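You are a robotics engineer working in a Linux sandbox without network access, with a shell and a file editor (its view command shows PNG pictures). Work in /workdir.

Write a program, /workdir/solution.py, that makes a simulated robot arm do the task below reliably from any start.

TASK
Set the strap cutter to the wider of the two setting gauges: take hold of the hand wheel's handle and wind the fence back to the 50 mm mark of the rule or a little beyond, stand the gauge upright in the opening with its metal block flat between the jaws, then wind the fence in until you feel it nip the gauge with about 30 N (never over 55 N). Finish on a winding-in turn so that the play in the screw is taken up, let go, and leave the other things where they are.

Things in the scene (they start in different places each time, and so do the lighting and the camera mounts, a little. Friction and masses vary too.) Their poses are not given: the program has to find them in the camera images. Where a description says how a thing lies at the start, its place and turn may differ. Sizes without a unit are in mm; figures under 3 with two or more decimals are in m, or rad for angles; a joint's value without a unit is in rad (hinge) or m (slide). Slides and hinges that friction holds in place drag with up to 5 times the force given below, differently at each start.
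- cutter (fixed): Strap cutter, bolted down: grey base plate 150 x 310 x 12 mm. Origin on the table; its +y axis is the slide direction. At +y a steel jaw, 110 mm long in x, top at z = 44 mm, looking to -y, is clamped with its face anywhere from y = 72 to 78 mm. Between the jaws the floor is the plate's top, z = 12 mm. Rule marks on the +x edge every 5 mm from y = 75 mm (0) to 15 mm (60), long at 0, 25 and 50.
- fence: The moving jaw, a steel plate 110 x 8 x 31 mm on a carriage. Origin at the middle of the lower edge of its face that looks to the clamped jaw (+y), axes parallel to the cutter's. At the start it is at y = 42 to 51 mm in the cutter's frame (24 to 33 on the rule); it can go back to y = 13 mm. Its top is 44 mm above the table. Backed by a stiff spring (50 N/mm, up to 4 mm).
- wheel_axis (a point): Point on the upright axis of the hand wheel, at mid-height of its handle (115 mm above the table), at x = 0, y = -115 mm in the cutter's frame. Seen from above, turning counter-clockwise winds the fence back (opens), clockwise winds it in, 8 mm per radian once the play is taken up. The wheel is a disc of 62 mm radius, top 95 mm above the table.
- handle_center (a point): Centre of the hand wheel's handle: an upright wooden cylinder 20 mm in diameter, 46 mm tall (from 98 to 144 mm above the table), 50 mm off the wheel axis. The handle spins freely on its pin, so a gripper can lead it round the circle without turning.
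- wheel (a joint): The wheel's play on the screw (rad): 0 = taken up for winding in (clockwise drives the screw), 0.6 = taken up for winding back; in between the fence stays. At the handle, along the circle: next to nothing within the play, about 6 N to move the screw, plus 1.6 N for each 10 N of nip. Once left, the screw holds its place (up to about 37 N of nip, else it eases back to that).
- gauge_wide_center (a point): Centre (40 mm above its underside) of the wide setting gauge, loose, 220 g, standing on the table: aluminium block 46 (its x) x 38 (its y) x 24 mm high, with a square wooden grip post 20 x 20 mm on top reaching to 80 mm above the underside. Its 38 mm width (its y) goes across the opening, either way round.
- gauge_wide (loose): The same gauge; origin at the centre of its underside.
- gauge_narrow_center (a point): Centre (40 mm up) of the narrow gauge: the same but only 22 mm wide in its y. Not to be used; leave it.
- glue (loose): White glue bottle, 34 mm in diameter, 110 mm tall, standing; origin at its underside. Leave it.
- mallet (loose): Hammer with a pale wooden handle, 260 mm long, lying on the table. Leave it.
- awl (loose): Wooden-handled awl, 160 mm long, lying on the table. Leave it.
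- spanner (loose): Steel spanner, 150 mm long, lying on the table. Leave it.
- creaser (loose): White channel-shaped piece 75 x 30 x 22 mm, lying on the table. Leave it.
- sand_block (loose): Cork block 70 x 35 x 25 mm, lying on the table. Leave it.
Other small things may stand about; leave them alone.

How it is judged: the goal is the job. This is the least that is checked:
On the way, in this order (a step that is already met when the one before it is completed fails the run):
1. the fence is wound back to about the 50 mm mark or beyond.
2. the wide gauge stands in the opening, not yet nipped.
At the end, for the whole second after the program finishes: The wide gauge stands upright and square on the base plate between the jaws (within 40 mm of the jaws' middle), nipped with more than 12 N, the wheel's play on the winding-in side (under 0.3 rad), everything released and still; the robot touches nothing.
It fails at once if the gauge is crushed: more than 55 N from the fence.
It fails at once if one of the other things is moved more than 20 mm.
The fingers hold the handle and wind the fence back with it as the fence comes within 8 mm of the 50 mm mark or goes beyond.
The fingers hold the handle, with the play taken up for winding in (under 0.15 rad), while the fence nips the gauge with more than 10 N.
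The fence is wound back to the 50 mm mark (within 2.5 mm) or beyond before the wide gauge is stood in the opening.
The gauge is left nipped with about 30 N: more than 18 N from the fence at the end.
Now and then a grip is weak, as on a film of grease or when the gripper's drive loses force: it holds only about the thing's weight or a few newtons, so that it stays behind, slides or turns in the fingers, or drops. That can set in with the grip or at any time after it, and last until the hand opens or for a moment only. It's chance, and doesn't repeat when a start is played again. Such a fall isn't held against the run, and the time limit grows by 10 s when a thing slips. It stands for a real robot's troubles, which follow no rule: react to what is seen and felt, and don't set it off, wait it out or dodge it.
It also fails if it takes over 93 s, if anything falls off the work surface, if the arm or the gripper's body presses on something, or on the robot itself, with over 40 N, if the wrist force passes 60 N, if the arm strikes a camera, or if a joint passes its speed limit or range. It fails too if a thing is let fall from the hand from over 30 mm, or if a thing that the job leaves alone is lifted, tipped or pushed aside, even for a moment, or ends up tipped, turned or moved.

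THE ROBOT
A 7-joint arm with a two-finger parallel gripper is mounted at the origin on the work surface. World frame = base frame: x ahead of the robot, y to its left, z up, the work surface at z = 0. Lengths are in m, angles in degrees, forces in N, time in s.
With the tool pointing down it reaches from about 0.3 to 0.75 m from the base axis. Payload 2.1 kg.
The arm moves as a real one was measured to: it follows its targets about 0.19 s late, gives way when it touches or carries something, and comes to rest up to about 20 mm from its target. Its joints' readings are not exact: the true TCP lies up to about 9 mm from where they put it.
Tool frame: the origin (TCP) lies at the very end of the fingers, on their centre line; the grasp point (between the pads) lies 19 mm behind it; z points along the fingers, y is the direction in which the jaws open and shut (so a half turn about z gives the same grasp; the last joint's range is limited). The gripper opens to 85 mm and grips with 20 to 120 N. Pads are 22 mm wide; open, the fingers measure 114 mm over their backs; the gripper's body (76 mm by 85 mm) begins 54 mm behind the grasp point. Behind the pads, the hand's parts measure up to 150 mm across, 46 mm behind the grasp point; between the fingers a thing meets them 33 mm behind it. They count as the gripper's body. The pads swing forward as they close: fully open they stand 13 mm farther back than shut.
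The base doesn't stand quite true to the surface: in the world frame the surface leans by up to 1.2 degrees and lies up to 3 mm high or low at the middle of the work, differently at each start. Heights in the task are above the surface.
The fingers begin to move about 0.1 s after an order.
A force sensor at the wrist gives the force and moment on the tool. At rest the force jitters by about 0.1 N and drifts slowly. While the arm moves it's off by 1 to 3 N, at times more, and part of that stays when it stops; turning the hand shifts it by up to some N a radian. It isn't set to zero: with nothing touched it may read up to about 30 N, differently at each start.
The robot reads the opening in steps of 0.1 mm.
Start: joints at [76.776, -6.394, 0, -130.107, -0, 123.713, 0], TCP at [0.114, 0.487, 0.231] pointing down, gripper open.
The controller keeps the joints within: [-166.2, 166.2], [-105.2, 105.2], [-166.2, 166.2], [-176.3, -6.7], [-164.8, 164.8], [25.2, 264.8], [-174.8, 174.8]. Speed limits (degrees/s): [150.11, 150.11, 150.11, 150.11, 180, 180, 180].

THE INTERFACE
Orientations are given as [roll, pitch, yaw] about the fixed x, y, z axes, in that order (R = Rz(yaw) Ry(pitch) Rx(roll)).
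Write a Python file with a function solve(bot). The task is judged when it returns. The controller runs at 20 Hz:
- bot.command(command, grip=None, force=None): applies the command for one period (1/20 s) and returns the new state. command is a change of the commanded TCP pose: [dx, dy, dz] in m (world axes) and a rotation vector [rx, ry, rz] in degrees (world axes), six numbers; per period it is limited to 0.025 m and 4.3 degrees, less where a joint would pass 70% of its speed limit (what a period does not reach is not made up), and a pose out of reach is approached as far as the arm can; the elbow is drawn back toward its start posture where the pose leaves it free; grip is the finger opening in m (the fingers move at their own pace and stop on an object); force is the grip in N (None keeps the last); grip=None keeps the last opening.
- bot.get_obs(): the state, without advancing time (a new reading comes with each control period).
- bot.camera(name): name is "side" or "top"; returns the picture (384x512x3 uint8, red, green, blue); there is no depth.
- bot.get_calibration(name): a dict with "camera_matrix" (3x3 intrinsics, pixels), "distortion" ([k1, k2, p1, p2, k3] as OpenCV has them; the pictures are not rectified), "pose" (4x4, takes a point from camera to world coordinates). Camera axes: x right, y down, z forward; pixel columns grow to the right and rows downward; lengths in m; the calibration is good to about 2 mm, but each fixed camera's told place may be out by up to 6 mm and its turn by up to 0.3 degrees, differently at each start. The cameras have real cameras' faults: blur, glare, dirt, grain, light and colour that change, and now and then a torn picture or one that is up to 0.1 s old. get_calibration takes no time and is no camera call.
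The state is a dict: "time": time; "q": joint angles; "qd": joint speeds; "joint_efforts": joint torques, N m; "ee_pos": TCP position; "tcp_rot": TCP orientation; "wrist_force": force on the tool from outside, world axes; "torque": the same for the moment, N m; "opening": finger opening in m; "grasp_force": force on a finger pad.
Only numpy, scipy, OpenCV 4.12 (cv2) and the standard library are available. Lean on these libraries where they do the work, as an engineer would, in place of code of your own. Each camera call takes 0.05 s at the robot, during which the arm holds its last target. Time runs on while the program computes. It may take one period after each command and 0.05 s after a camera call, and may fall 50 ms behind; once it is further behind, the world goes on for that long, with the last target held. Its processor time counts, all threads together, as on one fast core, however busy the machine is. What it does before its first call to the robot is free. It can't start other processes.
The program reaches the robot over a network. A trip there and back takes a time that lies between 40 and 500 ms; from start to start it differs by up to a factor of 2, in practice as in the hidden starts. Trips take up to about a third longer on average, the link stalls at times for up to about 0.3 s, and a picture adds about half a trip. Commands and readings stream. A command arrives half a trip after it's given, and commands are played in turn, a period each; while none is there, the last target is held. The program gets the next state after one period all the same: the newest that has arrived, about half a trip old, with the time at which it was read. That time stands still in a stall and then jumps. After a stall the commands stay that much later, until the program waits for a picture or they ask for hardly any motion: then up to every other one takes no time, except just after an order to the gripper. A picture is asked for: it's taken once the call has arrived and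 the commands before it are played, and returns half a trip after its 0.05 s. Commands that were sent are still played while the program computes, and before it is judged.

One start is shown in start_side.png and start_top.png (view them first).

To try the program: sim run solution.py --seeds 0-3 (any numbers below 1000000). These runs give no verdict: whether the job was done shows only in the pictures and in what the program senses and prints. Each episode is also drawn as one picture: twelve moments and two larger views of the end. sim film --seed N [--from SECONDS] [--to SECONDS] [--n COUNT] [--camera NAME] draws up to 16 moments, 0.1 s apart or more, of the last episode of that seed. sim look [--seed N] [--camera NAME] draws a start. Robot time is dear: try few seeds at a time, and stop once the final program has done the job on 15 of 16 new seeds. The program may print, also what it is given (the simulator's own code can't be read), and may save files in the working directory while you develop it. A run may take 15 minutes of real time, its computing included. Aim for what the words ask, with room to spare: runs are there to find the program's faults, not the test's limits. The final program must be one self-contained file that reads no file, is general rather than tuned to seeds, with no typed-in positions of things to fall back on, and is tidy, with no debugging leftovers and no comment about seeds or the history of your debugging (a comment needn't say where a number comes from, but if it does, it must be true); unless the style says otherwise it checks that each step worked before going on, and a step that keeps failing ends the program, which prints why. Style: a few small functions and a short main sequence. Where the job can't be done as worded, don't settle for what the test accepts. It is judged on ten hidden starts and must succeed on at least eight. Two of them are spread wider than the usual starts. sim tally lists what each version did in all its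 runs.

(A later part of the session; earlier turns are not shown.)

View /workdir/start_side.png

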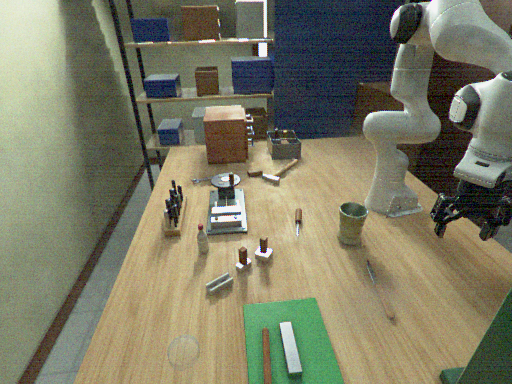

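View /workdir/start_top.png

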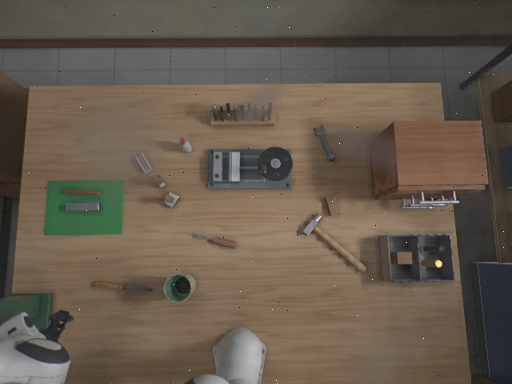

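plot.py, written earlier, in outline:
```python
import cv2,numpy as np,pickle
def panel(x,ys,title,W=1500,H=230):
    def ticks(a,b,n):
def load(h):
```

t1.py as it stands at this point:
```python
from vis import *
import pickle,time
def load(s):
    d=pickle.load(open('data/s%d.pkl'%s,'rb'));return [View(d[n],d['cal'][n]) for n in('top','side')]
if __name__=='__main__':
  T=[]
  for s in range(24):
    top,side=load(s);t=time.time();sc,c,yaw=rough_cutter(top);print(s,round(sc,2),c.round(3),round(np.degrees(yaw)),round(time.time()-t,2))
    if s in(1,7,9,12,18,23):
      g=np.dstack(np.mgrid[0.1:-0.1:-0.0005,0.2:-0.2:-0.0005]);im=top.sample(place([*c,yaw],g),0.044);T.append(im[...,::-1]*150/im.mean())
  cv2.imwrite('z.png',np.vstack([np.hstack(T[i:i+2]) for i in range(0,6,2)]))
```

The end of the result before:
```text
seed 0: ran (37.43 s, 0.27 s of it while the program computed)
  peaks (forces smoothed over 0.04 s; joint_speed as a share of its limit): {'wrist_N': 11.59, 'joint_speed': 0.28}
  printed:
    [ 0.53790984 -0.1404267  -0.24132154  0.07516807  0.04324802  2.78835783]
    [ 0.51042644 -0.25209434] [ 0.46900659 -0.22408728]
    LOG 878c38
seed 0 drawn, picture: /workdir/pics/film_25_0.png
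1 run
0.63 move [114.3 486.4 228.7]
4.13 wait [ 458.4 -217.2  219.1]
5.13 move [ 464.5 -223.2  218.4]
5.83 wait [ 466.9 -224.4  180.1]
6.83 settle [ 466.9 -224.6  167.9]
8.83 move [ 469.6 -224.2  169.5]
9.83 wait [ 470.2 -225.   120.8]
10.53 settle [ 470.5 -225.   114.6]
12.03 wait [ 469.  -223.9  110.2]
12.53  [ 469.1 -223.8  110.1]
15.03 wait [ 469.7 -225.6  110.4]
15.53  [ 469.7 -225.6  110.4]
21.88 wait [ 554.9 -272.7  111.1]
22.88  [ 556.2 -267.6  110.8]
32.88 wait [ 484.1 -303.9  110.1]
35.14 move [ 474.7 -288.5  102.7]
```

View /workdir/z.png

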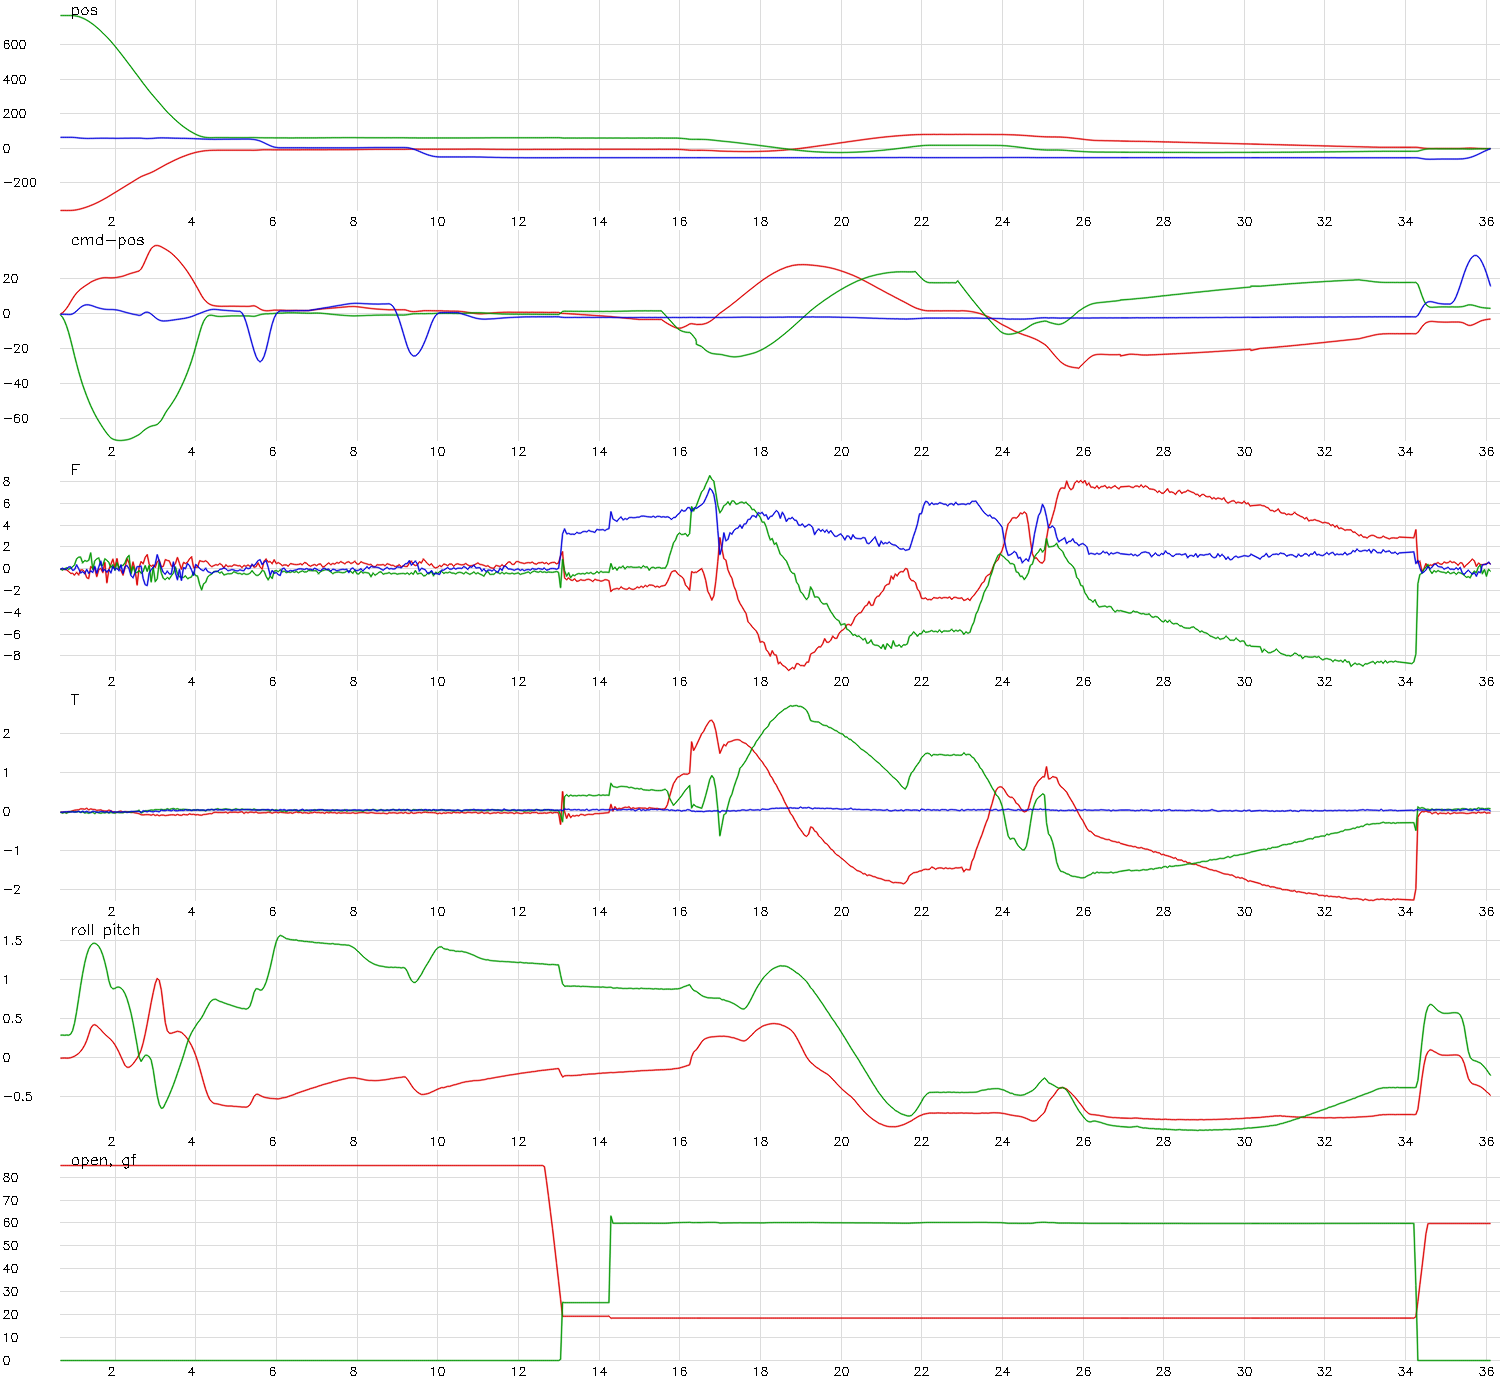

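```bash
cd /workdir; cat > p1.py <<'E'
from plot import *
from scipy.optimize import least_squares
d,r=load('878c38');t=r['time'];m=(t>15.5)&(t<34);P=r['ee_pos'][m,:2];b=(t>12)&(t<12.5)
F=(r['wrist_force'][m]-r['wrist_force'][b].mean(0));T=r['torque'][m]-r['torque'][b].mean(0)
x=least_squares(lambda c:np.linalg.norm(P-c[:2],axis=1)-c[2],[.51,-.25,.05]).x;print(x)
D=P-x[:2];th=np.unwrap(np.arctan2(D[:,1],D[:,0]));u=np.c_[np.cos(th),np.sin(th)];v=np.c_[-u[:,1],u[:,0]]
print(np.linalg.lstsq(np.c_[F[:,1],-F[:,0],np.ones(len(F))],T[:,2],rcond=None))
cv2.imwrite('z.png',np.vstack([panel(t[m],th,'th'),panel(t[m],np.hypot(*D.T)*1000,'r'),panel(t[m],np.c_[(F[:,:2]*v).sum(1),(F[:,:2]*u).sum(1)],'Ft Fr',H=400),panel(th,(F[:,:2]*v).sum(1),'Ft vs th'),panel(t[m],T[:,2],'Tz')]))
E
python3 p1.py
```

View /workdir/z.png

View /workdir/pics/film_25_0.png

```text
[ 0.50661145 -0.25930553  0.04998242]
(array([-0.00053161,  0.00280638,  0.0003294 ]), array([0.08790533]), np.int32(3), array([117.75265632,  81.14366891,  16.04791269]))
```

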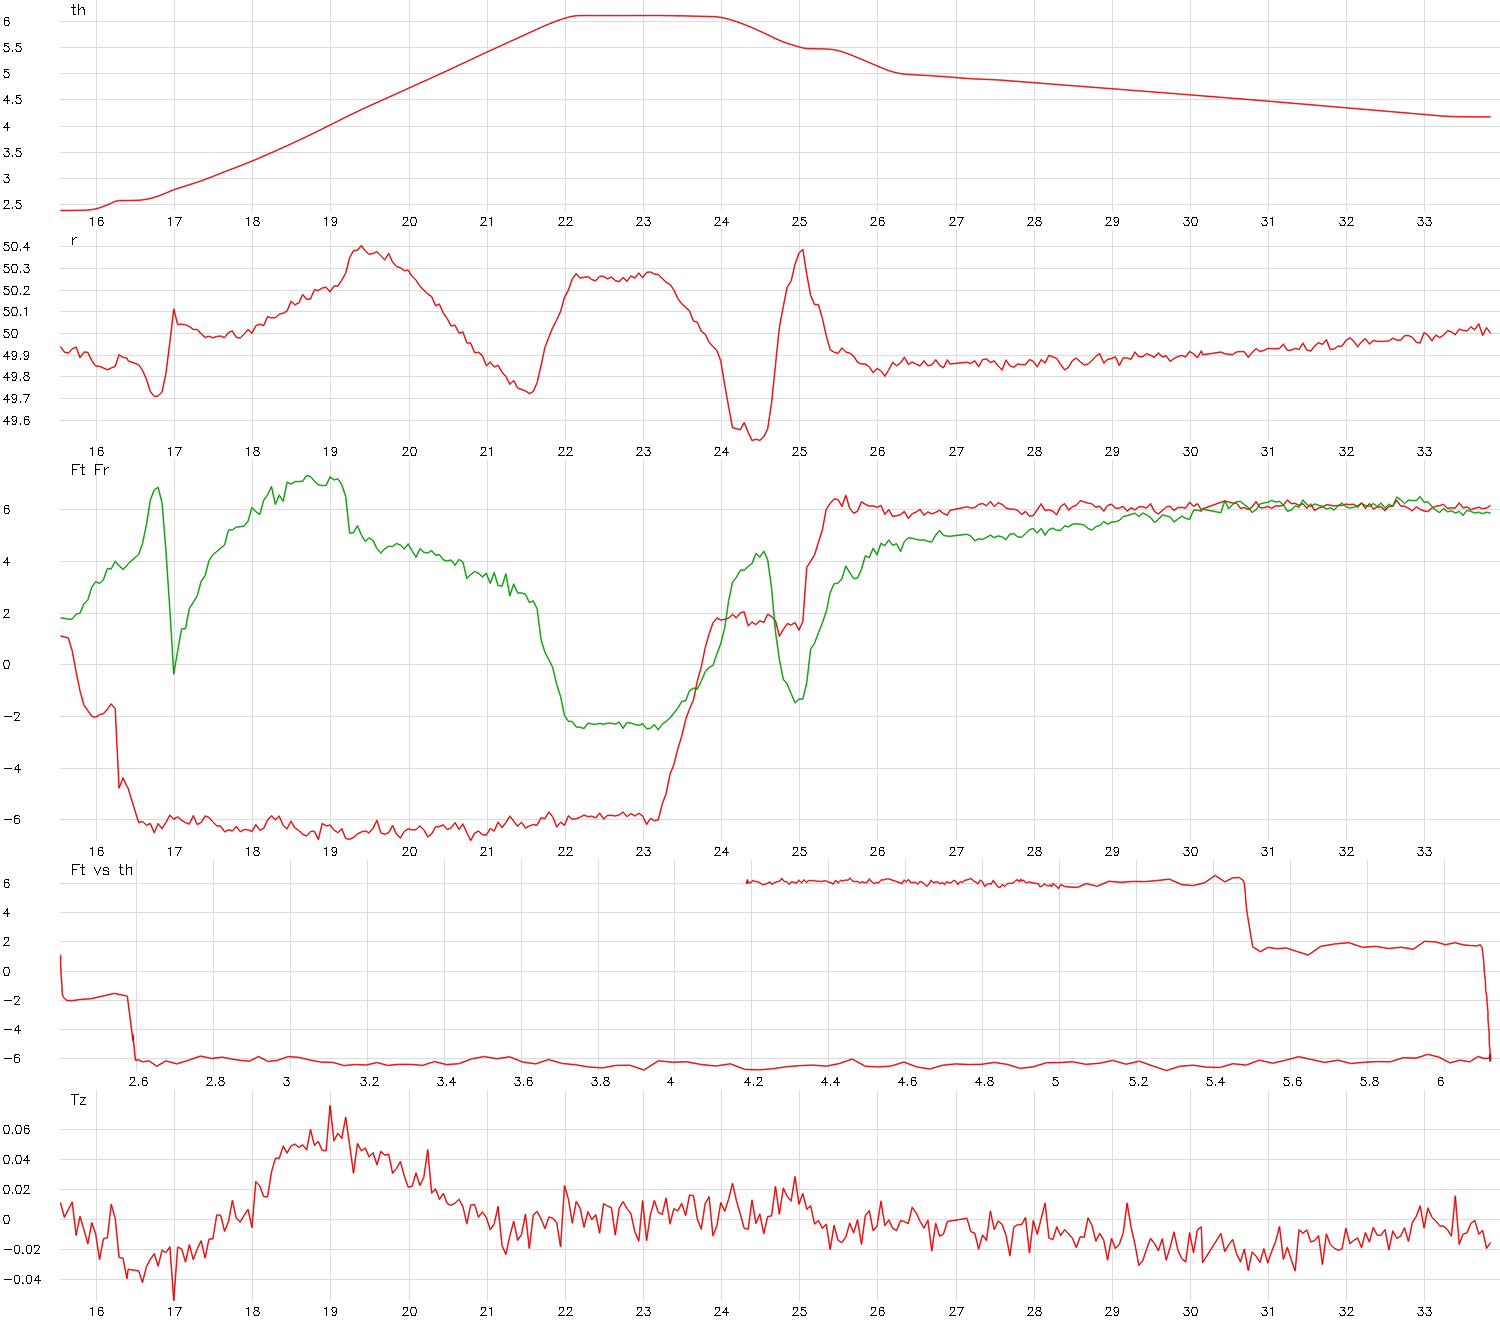

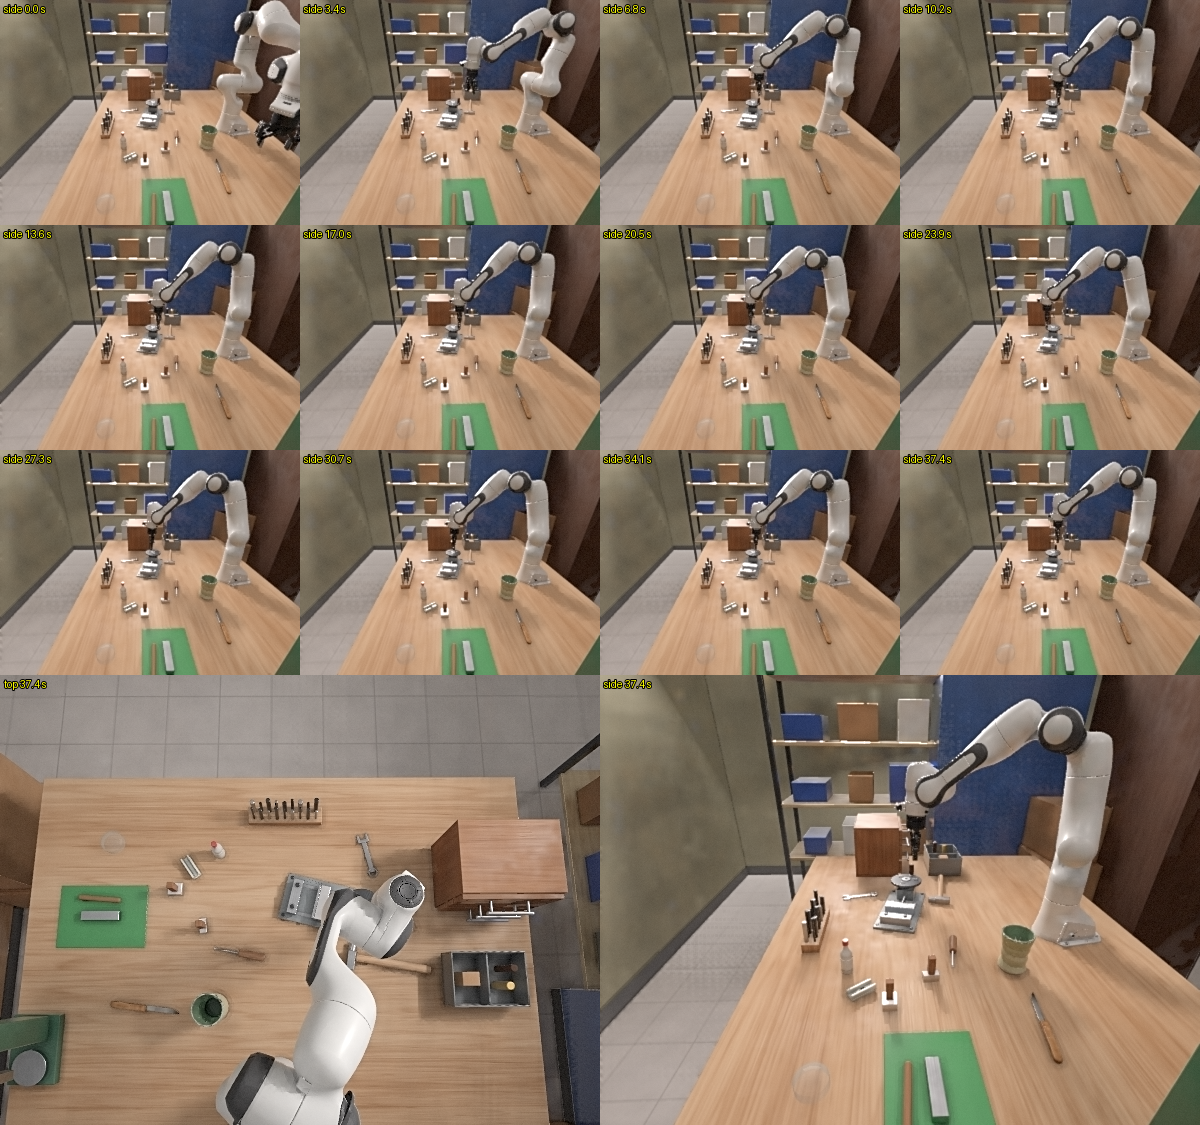

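```bash
cd /workdir; cat > solution.py <<'E'
"""Set the strap cutter to the wide gauge.

The cutter and the gauge are found by fitting simple solids to the pictures. The circle on which
the handle then leads the hand ties the cameras to the arm, and the nip is felt at the wrist.
Units are m, rad, N and s.
"""
from collections import deque, namedtuple
from types import SimpleNamespace

import cv2
import numpy as np
from scipy import ndimage
from scipy.optimize import least_squares
from scipy.spatial.transform import Rotation

PERIOD = 0.05
TRIES = 4

# The cutter, in its own frame.
AXIS = np.array([0.0, -0.115])
PLATE_MIDDLE = np.array([0.0, -0.021])
PLATE_HALF = np.array([0.075, 0.155])
PLATE_TOP, JAW_TOP = 0.012, 0.044
CRANK = 0.050                    # handle to wheel axis
PITCH = 0.008                    # fence travel per radian
PLAY = 0.6
MARK_50 = 0.025                  # the fence's y at the 50 mm mark
FENCE_OPEN = MARK_50 - 0.006
WIDE, NARROW = 0.038, 0.022
NIP = 30.0

# Heights of the fingertips.
TRAVEL_Z = 0.185
HANDLE_Z = 0.114
POST_Z = 0.048                   # above the gauge's underside

CELL = 0.003
GRID = np.dstack(np.mgrid[0.20:0.86:CELL, -0.55:0.55:CELL])   # the table within reach

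Cutter = namedtuple("Cutter", "x y yaw jaw fence crank")
Gauge = namedtuple("Gauge", "x y yaw width floor")


class StepFailed(Exception):
    """A step did not have the effect it should have had."""


# ---------------------------------------------------------------- geometry

def unit(angle):
    return np.stack([np.cos(angle), np.sin(angle)], axis=-1)


def rot2(angle):
    return np.array([[np.cos(angle), -np.sin(angle)], [np.sin(angle), np.cos(angle)]])


def wrap(angle, period=2 * np.pi):
    return (angle + period / 2) % period - period / 2


def to_world(pose, xy):
    return np.asarray(xy) @ rot2(pose[2]).T + pose[:2]


def to_local(pose, xy):
    return (np.asarray(xy) - pose[:2]) @ rot2(pose[2])


def rectangle(width, y0, y1):
    return np.array([[-width / 2, y0], [width / 2, y0], [width / 2, y1], [-width / 2, y1]])


def disc(centre, radius, sides=12):
    return centre + radius * unit(np.arange(sides) * 2 * np.pi / sides)


def off_plate(cutter, xy):
    """How far points lie outside the base plate (negative inside)."""
    return (np.abs(to_local(cutter, xy) - PLATE_MIDDLE) - PLATE_HALF).max(axis=-1)


def cutter_solids(x, y, yaw, jaw, fence, crank):
    """The cutter as upright prisms (outline, bottom, top) in drawing order, the handle last."""
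    solids = [(rectangle(0.150, -0.155, 0.155) + PLATE_MIDDLE, 0.0, PLATE_TOP),
              (rectangle(0.110, jaw, jaw + 0.030), PLATE_TOP, JAW_TOP),
              (rectangle(0.110, fence - 0.037, fence), PLATE_TOP, JAW_TOP),
              (rectangle(0.110, fence - 0.037, fence - 0.010), JAW_TOP, JAW_TOP),
              (disc([-0.035, jaw + 0.017], 0.007, 6), 0.046, 0.046),
              (disc([0.035, jaw + 0.017], 0.007, 6), 0.046, 0.046),
              (disc(AXIS, 0.062, 20), 0.087, 0.095),
              (disc(AXIS, 0.018), 0.099, 0.099),
              (disc(AXIS + CRANK * unit(crank), 0.010), 0.098, 0.144)]
    return [(to_world((x, y, yaw), outline), low, high) for outline, low, high in solids]


def gauge_solids(x, y, yaw=0.0, width=0.032, floor=0.0):
    """A gauge's block and post; the default width lies between the two gauges'."""
    return [(to_world((x, y, yaw), rectangle(0.046, -width / 2, width / 2)), floor, floor + 0.024),
            (to_world((x, y, yaw), rectangle(0.020, -0.010, 0.010)), floor + 0.024, floor + 0.080)]


# ---------------------------------------------------------------- pictures

class View:
    """The median of a few pictures from one camera, without stuck pixels."""

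    def __init__(self, bot, name):
        image = np.median([bot.camera(name) for _ in range(3)], axis=0).astype(np.float32)
        ring = np.uint8([[1, 1, 1], [1, 0, 1], [1, 1, 1]])
        odd = np.maximum(image - cv2.dilate(image, ring), cv2.erode(image, ring) - image)
        self.image = np.where(odd.max(axis=2, keepdims=True) > 30, cv2.medianBlur(image, 3), image)
        calibration = bot.get_calibration(name)
        self.matrix, self.distortion, self.pose = (
            np.array(calibration[key], float) for key in ("camera_matrix", "distortion", "pose"))

    def project(self, points):
        local = (points - self.pose[:3, 3]) @ self.pose[:3, :3]
        xy = local[..., :2] / local[..., 2:]
        r2 = (xy ** 2).sum(axis=-1, keepdims=True)
        k1, k2, _, _, k3 = self.distortion
        xy *= 1 + r2 * (k1 + r2 * (k2 + r2 * k3))
        return (xy * np.diag(self.matrix)[:2] + self.matrix[:2, 2]).astype(np.float32)

    def sample(self, xy, z):
        """The colours seen at a 2-D array of places, all at height z."""
        uv = self.project(np.insert(xy, 2, z, axis=-1))
        return cv2.remap(self.image, uv, None, cv2.INTER_LINEAR, borderMode=cv2.BORDER_REPLICATE)

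    def faces(self, solid):
        """Pixel corners of a solid's silhouette, its top and (for a box) its nearest side."""
        outline, low, high = solid
        points = np.empty((2, len(outline), 3))
        points[..., :2], points[0, :, 2], points[1, :, 2] = outline, low, high
        uv = self.project(points)
        if high == low:
            return [uv[1]]
        if len(outline) > 4:
            return [uv, uv[1]]
        middles = (outline + np.roll(outline, 1, axis=0)) / 2
        out = middles - outline.mean(axis=0)
        front = np.argmax((out * (self.pose[:2, 3] - middles)).sum(axis=1) / np.hypot(*out.T))
        return [uv, uv[1], uv[:, [front - 1, front]]]


class Patch:
    """The part of a view around some solids. Brightness counts less than hue, because of shadows."""

    def __init__(self, view, solids, margin, brightness=0.4):
        uv = np.vstack([view.faces(solid)[0].reshape(-1, 2) for solid in solids])
        size = np.array(view.image.shape[1::-1])
        u0, v0 = np.clip(uv.min(axis=0) - margin, 0, size - 8).astype(int)
        u1, v1 = np.clip(uv.max(axis=0) + margin + 2, 8, size).astype(int)
        v, u = np.mgrid[v0:v1, u0:u1]
        self.view, self.shape = view, u.shape
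        self.pixels = np.float32([u.ravel(), v.ravel()])
        self.rgb = view.image[v0:v1, u0:u1].reshape(-1, 3)
        usual = np.median(self.rgb, axis=0) + 1
        level = np.linalg.norm(usual)
        self.colours = (self.rgb - (1 - brightness) * np.outer(self.rgb @ usual, usual) / level ** 2) / level
        slopes = (self.pixels - self.pixels.mean(axis=1, keepdims=True)) / max(u.shape)
        self.ground = np.vstack([np.ones(u.size, np.float32), slopes])

    def cover(self, corners):
        """The share of each pixel that the corners' convex hull covers."""
        hull = cv2.convexHull(np.ascontiguousarray(corners.reshape(-1, 2)))[:, 0]
        edges = np.roll(hull, -1, axis=0) - hull
        normals = edges[:, ::-1] * np.float32([-1, 1]) / (np.hypot(*edges.T)[:, None] + 1e-9)
        depth = (normals @ self.pixels - (normals * hull).sum(axis=1, keepdims=True)).min(axis=0)
        return np.clip(depth + 0.5, 0, 1)

    def misfit(self, solids, faces=3):
        """What is left unexplained when the solids are drawn with the best colour for each face."""
        layers = self.ground
        for solid in solids:
            covers = [self.cover(corners) for corners in self.view.faces(solid)[:faces]]
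            layers = np.vstack([layers * (1 - covers[0])] + covers)
        basis = cv2.GaussianBlur(np.ascontiguousarray(layers.T).reshape(*self.shape, -1), (5, 5), 0.65)
        basis = basis.reshape(-1, len(layers)).astype(float)
        paint = np.linalg.solve(basis.T @ basis + 0.02 * np.eye(len(layers)), basis.T @ self.colours)
        return (basis @ paint - self.colours).ravel()

    def cost(self, solids, faces=3):
        return (self.misfit(solids, faces) ** 2).sum() + 1e-9


def refine(misfit, start, scale, rounds=12):
    """Robust least squares; a step of `scale` moves about a pixel. Returns (cost, parameters)."""
    def softened(x):
        r = misfit(start + x * scale)
        return r / (1 + (r / 0.04) ** 2) ** 0.25

    def slopes(x):
        base = softened(x)
        return np.column_stack([(softened(x + 0.1 * step) - base) / 0.1 for step in np.eye(len(x))])

    fit = least_squares(softened, np.zeros(len(start)), slopes, max_nfev=rounds, xtol=3e-3, ftol=2e-4)
    return fit.cost, tuple(start + fit.x * scale)


def around(xy, count, step):
    return xy + np.dstack(np.mgrid[-count:count + 1, -count:count + 1]).reshape(-1, 2) * step


def warmth(rgb):
    return (rgb[..., 0] - rgb[..., 2]) / (rgb[..., 0] + rgb[..., 2] + 1)


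def greyness(top):
    """A map over GRID that is about 0 for the wooden table and 1 for metal."""
    warm = warmth(cv2.GaussianBlur(top.sample(GRID, 0.02), (0, 0), 0.8))
    return np.clip(1 - warm / np.median(warm), -0.3, 1)


# ---------------------------------------------------------------- finding things

def find_plate(top):
    """Middle and direction of the grey rectangle of the base plate's size."""
    grey = greyness(top)[::2, ::2]
    offsets = np.dstack(np.mgrid[-34:35, -34:35]) * 2 * CELL
    yaws, scores = np.radians(np.arange(-90, 90, 4)), []
    for yaw in yaws:
        outside = (np.abs(offsets @ rot2(yaw)) - PLATE_HALF).max(axis=2)
        inside, rim = outside < 0, (outside > 0.004) & (outside < 0.025)
        scores.append(cv2.filter2D(grey, -1, inside / inside.sum() - rim / rim.sum()))
    k, i, j = np.unravel_index(np.argmax(scores), np.shape(scores))
    if scores[k][i, j] < 0.45:
        raise StepFailed("the cutter is not in sight")
    return (*GRID[2 * i, 2 * j], yaws[k])


def read_settings(top, cutter):
    """The cutter with its fence and handle where the picture shows them."""
    patch = Patch(top, cutter_solids(*cutter), 4, 0.6)
    angles = np.radians(np.arange(0, 360, 3))
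    ring = to_world(cutter, AXIS + CRANK * unit(angles))[None]
    warm = warmth(sum(top.sample(ring, z)[0] for z in (0.110, 0.125, 0.140)))
    crank = angles[ndimage.gaussian_filter1d(warm, 2, mode="wrap").argmax()]
    fence = min(np.arange(0.012, 0.056, 0.002),
                key=lambda y: patch.cost(cutter_solids(*cutter[:4], y, crank), 1))
    _, fit = refine(lambda p: patch.misfit(cutter_solids(*cutter[:4], *p), 2), [fence, crank], [0.004, 0.08])
    return Cutter(*cutter[:4], *fit)


def find_cutter(top):
    x, y, yaw = find_plate(top)
    settings = 0.075, 0.046, 0.0     # jaw and fence in the middle of their ranges, to begin with
    poses = [(*to_world((x, y, a), -PLATE_MIDDLE), a) for a in (yaw, wrap(yaw + np.pi))]
    patch = Patch(top, cutter_solids(*poses[0], *settings), 4, 0.6)
    scale = [0.004, 0.004, 0.03, 0.004, 0.004, 0.08]
    _, pose = min(refine(lambda p: patch.misfit(cutter_solids(*p, *settings)[:-1], 1), start, scale[:3], 5)
                  for start in poses)
    rough = read_settings(top, Cutter(*pose, *settings))
    return Cutter(*refine(lambda p: patch.misfit(cutter_solids(*p), 2), rough, scale)[1])


def gauge_spots(top, side, cutter):
    """Likely places on the table: a small grey thing from above, a dark brown post from the side."""
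    blob = ndimage.white_tophat(cv2.GaussianBlur(greyness(top), (0, 0), 4), 23)
    rgb = np.log(np.stack([side.sample(GRID, z) for z in (0.04, 0.05, 0.06, 0.07)]) + 10)
    pale = ndimage.uniform_filter1d(rgb @ [-1.0, 1.5, 0.5], 3, axis=1)
    post = np.sort(np.minimum(np.roll(pale, 7, axis=1), np.roll(pale, -7, axis=1)) - pale, axis=0)[1]
    score = np.minimum(blob, 0.25) * (ndimage.maximum_filter(post, 15) + 0.1)
    free = (off_plate(cutter, GRID) > 0.012) & (np.abs(np.linalg.norm(GRID, axis=2) - 0.55) < 0.25)
    peaks = (blob == ndimage.maximum_filter(blob, 17)) & free
    return GRID[peaks][np.argsort(-score[peaks])[:7]]


def fit_gauge(top, side, spot):
    """Fit a gauge near a spot in both views: (share explained, gauge, place in the side view)."""
    above = Patch(top, gauge_solids(*spot), 8, 0.25)
    spot = min(around(spot, 3, 0.005), key=lambda xy: above.cost(gauge_solids(*xy), 1))
    above = Patch(top, gauge_solids(*spot), 5, 0.25)
    scale = [0.004, 0.004, 0.2, 0.004, 0.006]
    _, (x, y, yaw) = min(refine(lambda p: above.misfit(gauge_solids(*p), 1), [*spot, a], scale[:3])
                         for a in np.arange(4) * np.pi / 4)
    post = min(warmth(top.sample(np.array([[[x, y]]]), z)).item() for z in (0.05, 0.07))
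    if post < 0.6 * np.median(warmth(above.rgb)):
        return 0.0, Gauge(x, y, yaw, 0.0, 0.0), None
    beside = Patch(side, gauge_solids(x, y), 9)
    seen = min(around((x, y), 4, [0.0055, 0.008]), key=lambda xy: beside.cost(gauge_solids(*xy, yaw)))
    beside = Patch(side, gauge_solids(*seen), 4)
    weight = np.sqrt(above.cost([]) / beside.cost([]))

    def misfit(p, width):
        return np.concatenate([above.misfit(gauge_solids(*p[:3], width)),
                               weight * beside.misfit(gauge_solids(*p[3:], p[2], width))])

    (_, p), width = min((refine(lambda p: misfit(p, width), [x, y, yaw + turn, *seen], scale), width)
                        for width, turn in ((NARROW, 0), (WIDE, 0), (WIDE, np.pi / 2)))
    share = ((1 - above.cost(gauge_solids(*p[:3], width)) / above.cost([]))
             * (1 - beside.cost(gauge_solids(*p[3:], p[2], width)) / beside.cost([])))
    return share, Gauge(*p[:3], width, 0.0), p[3:]


def gauge_on_table(top, side, cutter):
    """The wide gauge, and where the side camera would put it."""
    fits = [fit_gauge(top, side, spot) for spot in gauge_spots(top, side, cutter)]
    fits = [fit for fit in fits if fit[0] > 0.25 and fit[1].width == WIDE]
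    if not fits:
        raise StepFailed("the wide gauge is nowhere to be seen standing upright")
    return max(fits)[1:]


def gauge_on_cutter(top, cutter):
    """The wide gauge if its wooden post shows against the cutter, else None."""
    warm = warmth(cv2.GaussianBlur(top.sample(GRID, JAW_TOP), (0, 0), 1.5))
    inside = (off_plate(cutter, GRID) < -0.018) & (to_local(cutter, GRID)[..., 1] > -0.025)
    if warm[inside].max() < (np.median(warm[inside]) + np.median(warm)) / 2:
        return None
    spot = GRID[inside][warm[inside].argmax()]
    patch, behind = Patch(top, gauge_solids(*spot), 8, 0.6), cutter_solids(*cutter)[:6]

    def fit(floor):
        def solids(p):
            return behind + gauge_solids(*p, WIDE, floor)
        xy = min(around(spot, 3, 0.005), key=lambda xy: patch.cost(solids([*xy, cutter.yaw]), 1))
        _, p = min(refine(lambda p: patch.misfit(solids(p), 2), [*xy, cutter.yaw + a], [0.004, 0.004, 0.2])
                   for a in np.arange(4) * np.pi / 4)
        return Gauge(*p, WIDE, floor)

    gauge = fit(PLATE_TOP)
    between_jaws = cutter.fence + 0.014 < to_local(cutter, gauge[:2])[1] < cutter.jaw - 0.014
    return gauge if between_jaws else fit(JAW_TOP)


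# ---------------------------------------------------------------- moving

class Arm:
    """Moves the hand, pointing down, and reads the wrist sensor against its last zero."""

    def __init__(self, bot):
        self.bot, self.state = bot, bot.get_obs()
        self.recent, self.zero, self.fresh = deque(maxlen=6), np.zeros(6), True
        self.step()
        self.goal, self.yaw = self.position, np.radians(self.state["tcp_rot"][2])

    def step(self, move=(0, 0, 0), turn=(0, 0, 0), grip=None, force=None):
        state = self.bot.command([*move, *np.degrees(turn)], grip, force)
        self.fresh, self.state = state["time"] > self.state["time"], state
        self.position = np.array(state["ee_pos"])
        self.attitude = Rotation.from_euler("xyz", state["tcp_rot"], degrees=True)
        self.recent.append(np.concatenate([state["wrist_force"], state["torque"]]))
        self.force, self.torque = np.split(self.recent[-1] - self.zero, 2)

    def wait(self, seconds):
        for _ in range(round(seconds / PERIOD)):
            self.step()

    def tare(self):
        self.wait(0.3)
        self.zero = np.mean(self.recent, axis=0)
        self.step()

    def holding(self):
        """Whether the fingers are shut on something as thick as the handle or the post."""
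        return 0.0165 < self.state["opening"] < 0.023

    def move(self, xy, z, yaw=None, speed=0.3, grip=None):
        shift, turn = np.array([*xy, z]) - self.goal, 0.0 if yaw is None else yaw - self.yaw
        seconds = 0.35 + max(np.linalg.norm(shift) / speed, abs(turn) / 0.95)
        time = np.linspace(0, 1, round(seconds / PERIOD) + 1)
        for share in np.diff(time ** 2 * (3 - 2 * time)):
            self.step(shift * share, (0, 0, turn * share), grip)
        self.goal, self.yaw = self.goal + shift, self.yaw + turn

    def correct(self, sink=None):
        """One period of steering to the goal (height excepted when sinking); True once there."""
        error = self.goal - self.position
        twist = (Rotation.from_euler("xyz", [np.pi, 0, self.yaw]) * self.attitude.inv()).as_rotvec()
        move = 0.11 * self.fresh * np.clip(error, -0.02, 0.02)
        if sink is not None:
            move[2] = -sink * PERIOD
        self.step(move, 0.06 * self.fresh * twist)
        return np.hypot(*error[:2]) < 0.002 and abs(error[2]) < 0.003 and np.linalg.norm(twist) < 0.025

    def settle(self):
        self.wait(0.3)
        for _ in range(40):
            if self.correct():
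                break

    def lower(self, z, speed):
        """Go straight down to height z, or until something is touched; True on a touch."""
        self.goal[2] = z
        for _ in range(200):
            left = self.position[2] - z
            if self.force[2] > 5 or left < 0.003:
                break
            self.correct(sink=min(speed, 0.006 + left / 0.55) * self.fresh)
        self.goal[2] = self.position[2]
        return self.force[2] > 5

    def give_way(self, seconds, axes=(1, 1, 1), rest=0.0):
        """Move with the outside force until only `rest` is left of it, or the time is up."""
        for _ in range(round(seconds / PERIOD)):
            excess = (self.force - rest) * axes
            if np.linalg.norm(excess) < 1.2:
                break
            self.step(0.0002 * self.fresh * excess)
        self.goal = self.position

    def grasp(self, xy, z, yaw, opening, force):
        """Come down over an upright peg and shut the fingers on it; True if it is held."""
        self.move(xy, TRAVEL_Z, yaw, grip=opening)
        if z + 0.07 < TRAVEL_Z - 0.01:
            self.move(xy, z + 0.07, speed=0.2)
        self.settle()
        self.tare()
        if self.lower(z, 0.07):
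            return False
        self.tare()
        for gap in np.arange(opening, 0.012, -0.004):
            self.step(grip=gap, force=20)
        self.step(grip=0.0, force=force)
        self.wait(0.5)
        return self.holding()

    def release(self, opening):
        """Open the fingers, then rise clear of everything."""
        for _ in range(30):
            self.step(grip=opening)
            if self.state["opening"] > opening - 0.004:
                break
        self.wait(0.15)
        self.goal = self.position
        self.move(self.goal[:2], TRAVEL_Z, speed=0.15)


class Crank:
    """Leads the held handle round (sense +1 winds back, -1 winds in), learning its circle.

    The arm is a soft spring, so its target runs ahead of the handle. That lead is turned with the
    wheel to keep it along the circle, and forces across the circle are given way to.
    """

    def __init__(self, arm, axis, sense):
        self.arm, self.sense, self.guess, self.axis = arm, sense, axis, axis
        self.target = self.last = arm.position[:2]
        self.track, self.loads, self.twists = [self.last], [0.0], []
        self.turns, self.turned, self.load = np.zeros(1), 0.0, 0.0

    def off_circle(self, axis, points):
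        return np.linalg.norm(np.asarray(points) - axis, axis=-1) - CRANK

    def record(self):
        """Note the place and the forces after each millimetre, and fit the axis anew."""
        arm, here = self.arm, self.arm.position[:2]
        if np.linalg.norm(here - self.track[-1]) > 0.001:
            self.track.append(here)
            self.loads.append(self.load)
            force, torque = arm.attitude.inv().apply([arm.force, arm.torque])
            self.twists.append((force[1], torque[2]))
            track = np.array(self.track)
            self.axis = least_squares(lambda c: np.append(self.off_circle(c, track), 0.15 * (c - self.guess)),
                                      self.axis, method="lm", max_nfev=12).x
        spokes = np.array(self.track + [here]) - self.axis
        angles = self.sense * np.unwrap(np.arctan2(spokes[:, 1], spokes[:, 0]))
        self.turns, self.turned = angles[:-1] - angles[0], angles[-1] - angles[0]

    def directions(self):
        spoke = self.arm.position[:2] - self.axis
        outward = spoke / np.linalg.norm(spoke)
        return outward, self.sense * np.array([-outward[1], outward[0]])

    def drag(self, start, end):
        """The usual push on the handle over a stretch of the turn; None if too little of it is done."""
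        loads = np.array(self.loads)[(self.turns > start) & (self.turns < end)]
        return np.median(loads) if len(loads) >= 5 else None

    def advance(self, speed):
        """Lead the handle on for one period, and check that it still follows."""
        arm, here = self.arm, self.arm.position[:2]
        outward, ahead = self.directions()
        swing = rot2(self.sense * (here - self.last) @ ahead / CRANK) - np.eye(2)
        move = speed * PERIOD * ahead + 0.00012 * (arm.force[:2] @ outward) * outward
        move = arm.fresh * move + swing @ (self.target - here)
        self.target, self.last = self.target + move, here
        arm.step([*move, 0.00008 * arm.fresh * arm.force[2]])
        self.load += 0.5 * (-arm.force[:2] @ self.directions()[1] - self.load)
        self.record()
        drag = self.drag(PLAY + 0.05, self.turned - 0.1)
        if (not arm.holding() or abs(self.off_circle(self.axis, self.track[-1])) > 0.003 and self.twists
                or drag is not None and max(self.loads[-3:]) < 0.5 * drag):
            raise StepFailed("the handle slipped in the fingers")
        if np.linalg.norm(arm.force) > 46 or np.linalg.norm(self.target - here) > 0.14:
            raise StepFailed("the wheel does not turn")

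    def felt_axis(self):
        """The wheel axis for a centred grip: a handle off the pads' middle twists the wrist."""
        push, twist = np.transpose(self.twists)
        off_middle = np.clip(push @ twist / (push @ push + 100), -0.011, 0.011)
        return self.axis + off_middle * unit(self.arm.yaw)

    def let_go(self):
        """Take nearly all the push off the handle, so that nothing springs, and release it."""
        if self.arm.holding():
            self.arm.give_way(3.0, rest=np.append(-1.0 * self.directions()[1], 0))
        self.arm.release(0.06)


def wind_back(crank, angle):
    """Turn the screw back by an angle, counted from where the play is felt to end."""
    left = angle
    while left > 0.04:
        crank.advance(np.clip(left * CRANK / 0.6, 0.008, 0.04))
        drag, play = crank.drag(PLAY + 0.05, crank.turned), PLAY
        if drag is not None:
            play = min(crank.turns[np.argmax(np.array(crank.loads) > 0.7 * drag)], PLAY)
            if crank.load > drag + 8:      # the fence's end stop
                break
        left = play + angle - crank.turned


def wind_in(crank, expected):
    """Turn until the push has risen above the screw's drag by what the nip takes."""
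    rise, wanted, held = 0.0, NIP * PITCH / CRANK, 0
    while held < 6:
        pace = np.interp(expected - crank.turned, [0.35, 0.7], [0.009, 0.028])
        crank.advance(np.interp(rise / wanted, [0.2, 0.45, 0.95, 1.0], [pace, 0.006, 0.001, 0.0]))
        drag = crank.drag(max(PLAY + 0.05, crank.turned - 0.45), crank.turned - 0.12)
        rise = 0.0 if drag is None else crank.load - drag
        held = held + crank.arm.fresh if rise > 0.95 * wanted else 0
        if crank.turned > expected + 0.8:
            raise StepFailed("the fence went past the gauge's width without nipping it")
    return rise * CRANK / PITCH


# ---------------------------------------------------------------- the steps

def survey(arm):
    """Find the cutter and the wide gauge. `offset` takes places in the top view to the arm's."""
    top, side = View(arm.bot, "top"), View(arm.bot, "side")
    cutter = find_cutter(top)
    gauge, from_side = gauge_on_table(top, side, cutter)
    offset = np.array([np.clip((from_side[0] - gauge.x) / 2, -0.008, 0.008), 0.0])
    return SimpleNamespace(cutter=cutter, gauge=gauge, offset=offset, calibrated=False)


def stand_aside(arm, cutter, distance=0.24):
    """Take the arm out from under the top camera and look."""
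    arm.move((min(cutter.x, 0.55), cutter.y + distance), TRAVEL_Z + 0.01, wrap(cutter.yaw, np.pi))
    arm.wait(0.2)
    return View(arm.bot, "top")


def take_handle(arm, scene, yaw):
    """Grip the handle, feeling to either side if it is missed. Returns the wheel axis."""
    cutter = scene.cutter
    for aside in (0.0, 0.012, -0.012):
        axis = to_world(cutter, AXIS) + scene.offset + aside * unit(yaw)
        if arm.grasp(axis + CRANK * unit(cutter.yaw + cutter.crank), HANDLE_Z, yaw, 0.066, 80):
            return axis
        arm.release(0.066)
    raise StepFailed("the fingers did not find the handle")


def open_fence(arm, scene):
    cutter = scene.cutter
    crank = Crank(arm, take_handle(arm, scene, wrap(cutter.yaw, np.pi)), +1)
    try:
        wind_back(crank, (cutter.fence - FENCE_OPEN) / PITCH)
    except StepFailed as trouble:
        print(f"While winding back, {trouble}.")
    crank.let_go()
    if crank.turned > 0.7:
        scene.offset = crank.felt_axis() - to_world(cutter, AXIS)
    scene.cutter = read_settings(stand_aside(arm, cutter), cutter)
    print("DBG", arm.state["time"], "turned", crank.turned, "drag", crank.drag(.7, 9), "offset", scene.offset, "inpad", crank.felt_axis() - crank.axis, "\n", np.round(cutter, 4), np.round(scene.cutter[4:], 4), "rms", crank.off_circle(crank.axis, crank.track).std())
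    if scene.cutter.fence > MARK_50 - 0.002:
        raise StepFailed("the fence is not yet past the 50 mm mark")


def set_down(arm, scene):
    """Carry the held gauge over the opening and lower it until it stands on the base plate."""
    cutter = scene.cutter
    for aside in (0.0, 0.007, -0.007):
        xy = to_world(cutter, (0, (cutter.jaw + cutter.fence) / 2 + aside)) + scene.offset
        if not aside:
            arm.move(xy, TRAVEL_Z, wrap(cutter.yaw, np.pi), speed=0.22)
        if not arm.holding():
            return
        arm.move(xy, JAW_TOP + POST_Z + 0.03, speed=0.15)
        arm.settle()
        arm.tare()
        if not arm.holding():
            return
        arm.lower(PLATE_TOP + POST_Z - 0.016, 0.04)
        print("DBG touch", arm.position, arm.force)
        if arm.position[2] < JAW_TOP + POST_Z - 0.01:
            break
    arm.give_way(1.0, axes=(0, 0, 1), rest=3.0)


def stand_gauge(arm, scene):
    cutter = scene.cutter
    if scene.gauge is None:
        top = stand_aside(arm, cutter, -0.2)
        scene.gauge, _ = gauge_on_table(top, View(arm.bot, "side"), cutter)
    gauge = scene.gauge
    yaw = wrap(cutter.yaw, np.pi) + wrap(gauge.yaw - cutter.yaw, np.pi)
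    if arm.grasp(gauge[:2] + scene.offset, gauge.floor + POST_Z, yaw, 0.05, 70):
        arm.move(arm.goal[:2], TRAVEL_Z, speed=0.15)
        if arm.holding():
            set_down(arm, scene)
    arm.release(0.042)
    gauge = scene.gauge = gauge_on_cutter(stand_aside(arm, cutter), cutter)
    if gauge is None:
        raise StepFailed("the gauge did not reach the cutter")
    along = to_local(cutter, gauge[:2])[0]
    print("DBG", arm.state["time"], to_local(cutter, gauge[:2]), wrap(gauge.yaw - cutter.yaw, np.pi), gauge.floor, (cutter.jaw + cutter.fence) / 2)
    if gauge.floor != PLATE_TOP or abs(along) > 0.025 or abs(wrap(gauge.yaw - cutter.yaw, np.pi)) > 0.3:
        raise StepFailed("the gauge does not stand square in the opening")


def nip_gauge(arm, scene):
    cutter = scene.cutter
    expected = PLAY + (cutter.jaw - WIDE - cutter.fence) / PITCH
    yaw = wrap(cutter.yaw + cutter.crank - expected, np.pi)     # a pad pushes the handle at the nip
    crank = Crank(arm, take_handle(arm, scene, yaw), -1)
    try:
        nip = wind_in(crank, expected)
    finally:
        crank.let_go()
    print("DBG", nip, expected, crank.turned)


def persist(name, step, *args):
    for _ in range(TRIES):
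        try:
            return step(*args)
        except StepFailed as trouble:
            print(f"Trying to {name}: {trouble}.")
    raise StepFailed(f"could not {name} in {TRIES} tries")


def solve(bot):
    arm = Arm(bot)
    try:
        scene = persist("find the cutter and the gauge", survey, arm)
        persist("wind the fence back", open_fence, arm, scene)
        persist("stand the gauge in the opening", stand_gauge, arm, scene)
        persist("nip the gauge", nip_gauge, arm, scene)
    except StepFailed as trouble:
        print(f"Stopped: {trouble}.")
E
cat > tv.py <<'E'
import pickle,time,sys
from solution import *
np.set_printoptions(precision=4,suppress=True,linewidth=200)
class B:
    def __init__(s,f):s.d=pickle.load(open(f,'rb'));s.i=0
    def camera(s,n):s.i+=1;return s.d[n][s.i%3]
    def get_calibration(s,n):return s.d['cal'][n]
if __name__=='__main__':
  A=[]
  for s in range(24):
    b=B('data/s%d.pkl'%s);t=time.process_time();top,side=View(b,'top'),View(b,'side');c=find_cutter(top);A.append(c)
    f=sorted([fit_gauge(top,side,x) for x in gauge_spots(top,side,c)],key=lambda f:-f[0])
    w=[x for x in f if x[1].width==WIDE][0]
    print(s,np.array(c),np.array(w[1][:3]),[(round(float(x[0]),2),int(x[1].width*1000)) for x in f if x[0]],round(time.process_time()-t,1))
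  print(np.mean(A,0),np.min(A,0),np.max(A,0))
E
OPENBLAS_NUM_THREADS=1 python3 tv.py
```

```text
0 [ 0.5379 -0.1403 -0.2423  0.0758  0.0432  2.7878] [0.5923 0.3318 1.5942] [(0.62, 38), (0.51, 22), (0.13, 22)] 1.1
1 [ 0.6462 -0.0851  0.2291  0.0762  0.0485  1.9059] [0.5717 0.2226 1.2579] [(0.72, 38), (0.65, 22), (0.11, 22)] 1.2
2 [ 0.6216 -0.0147 -0.2131  0.0723  0.044   2.4785] [0.3666 0.3662 0.0655] [(0.61, 38), (0.43, 22)] 1.0
3 [ 0.583  -0.1386  0.1932  0.0757  0.0452  2.3209] [0.3059 0.3567 2.2521] [(0.51, 22), (0.5, 38), (0.18, 38), (0.15, 22)] 1.3
4 [ 0.5751 -0.0966 -0.2085  0.0744  0.0439  2.2122] [0.3408 0.2892 1.435 ] [(0.58, 38), (0.36, 22)] 1.1
5 [ 0.459   0.0509 -0.1142  0.072   0.0487  1.6249] [0.3384 0.3468 2.8242] [(0.49, 38), (0.47, 22)] 1.1
6 [ 0.5317  0.045  -0.0607  0.075   0.0412  2.8461] [0.5659 0.2704 1.5535] [(0.48, 22), (0.37, 38)] 1.0
7 [ 0.4413 -0.0652 -0.1373  0.0695  0.0452  2.2421] [0.4424 0.2795 1.3071] [(0.59, 38), (0.44, 22), (0.2, 22)] 1.2
8 [0.5256 0.0423 0.1409 0.073  0.0417 2.5062] [0.5298 0.2297 0.4008] [(0.59, 22), (0.48, 38)] 1.1
9 [ 0.4892 -0.0785  0.1384  0.0757  0.0431  2.6745] [ 0.5992  0.2636 -0.4738] [(0.68, 38), (0.2, 22), (0.15, 38), (0.05, 38)] 1.3
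10 [ 0.6287 -0.1411 -0.1728  0.0738  0.0439  1.9861] [0.5066 0.3042 2.5947] [(0.52, 38), (0.38, 22), (0.21, 22)] 1.2
11 [ 0.6084 -0.0976 -0.2338  0.0712  0.0485  5.9686] [0.4927 0.3533 2.3053] [(0.64, 38), (0.48, 22), (0.1, 22)] 1.1
12 [ 0.6371 -0.0683 -0.167   0.0747  0.047   1.9046] [0.5453 0.1912 1.1433] [(0.62, 38), (0.55, 22), (0.54, 22)] 1.1
13 [ 0.4942 -0.0577 -0.1124  0.0739  0.049   2.0398] [0.2931 0.3138 2.8723] [(0.52, 22), (0.52, 38), (0.13, 22), (0.03, 38)] 1.3
14 [0.6517 0.0193 0.18   0.0745 0.0436 2.4184] [0.5013 0.3514 1.492 ] [(0.4, 38), (0.39, 22)] 1.0
15 [ 0.605  -0.0966 -0.2295  0.0747  0.0451  1.9663] [0.4842 0.2378 0.7513] [(0.61, 38), (0.56, 22)] 1.0
16 [ 0.5963 -0.0217 -0.0744  0.0757  0.0442  2.0466] [0.412  0.3094 2.4126] [(0.57, 38), (0.49, 22), (0.07, 38)] 1.1
17 [ 0.6562 -0.0922 -0.0705  0.0716  0.0458  1.8162] [0.5399 0.1883 1.8619] [(0.66, 38), (0.49, 22), (0.1, 38)] 1.1
18 [ 0.5423 -0.0047 -0.213   0.0741  0.041   2.7932] [0.5769 0.2972 2.9176] [(0.72, 38), (0.45, 22), (0.12, 38)] 1.1
19 [ 0.5896  0.0095 -0.2219  0.074   0.0447  2.1669] [0.4642 0.2791 1.283 ] [(0.5, 38), (0.34, 22)] 1.1
20 [ 0.6325 -0.1375  0.018   0.0713  0.0451  1.8452] [0.4742 0.2634 1.983 ] [(0.63, 38), (0.53, 22)] 1.1
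21 [ 0.6472 -0.0864 -0.2054  0.0724  0.0434  2.5663] [0.438  0.2784 0.7696] [(0.45, 22), (0.4, 38), (0.07, 38)] 1.2
22 [ 0.5372 -0.0612  0.0746  0.0754  0.0452  2.4026] [0.5415 0.2708 0.1253] [(0.6, 38), (0.53, 22), (0.53, 22), (0.22, 22)] 1.3
23 [ 0.6716  0.0127 -0.1988  0.0714  0.0426  2.555 ] [0.5886 0.3106 2.1266] [(0.63, 38), (0.54, 22)] 1.0
[ 0.5795 -0.0544 -0.0792  0.0737  0.0447  2.4198] [ 0.4413 -0.1411 -0.2423  0.0695  0.041   1.6249] [0.6716 0.0509 0.2291 0.0762 0.049  5.9686]
```

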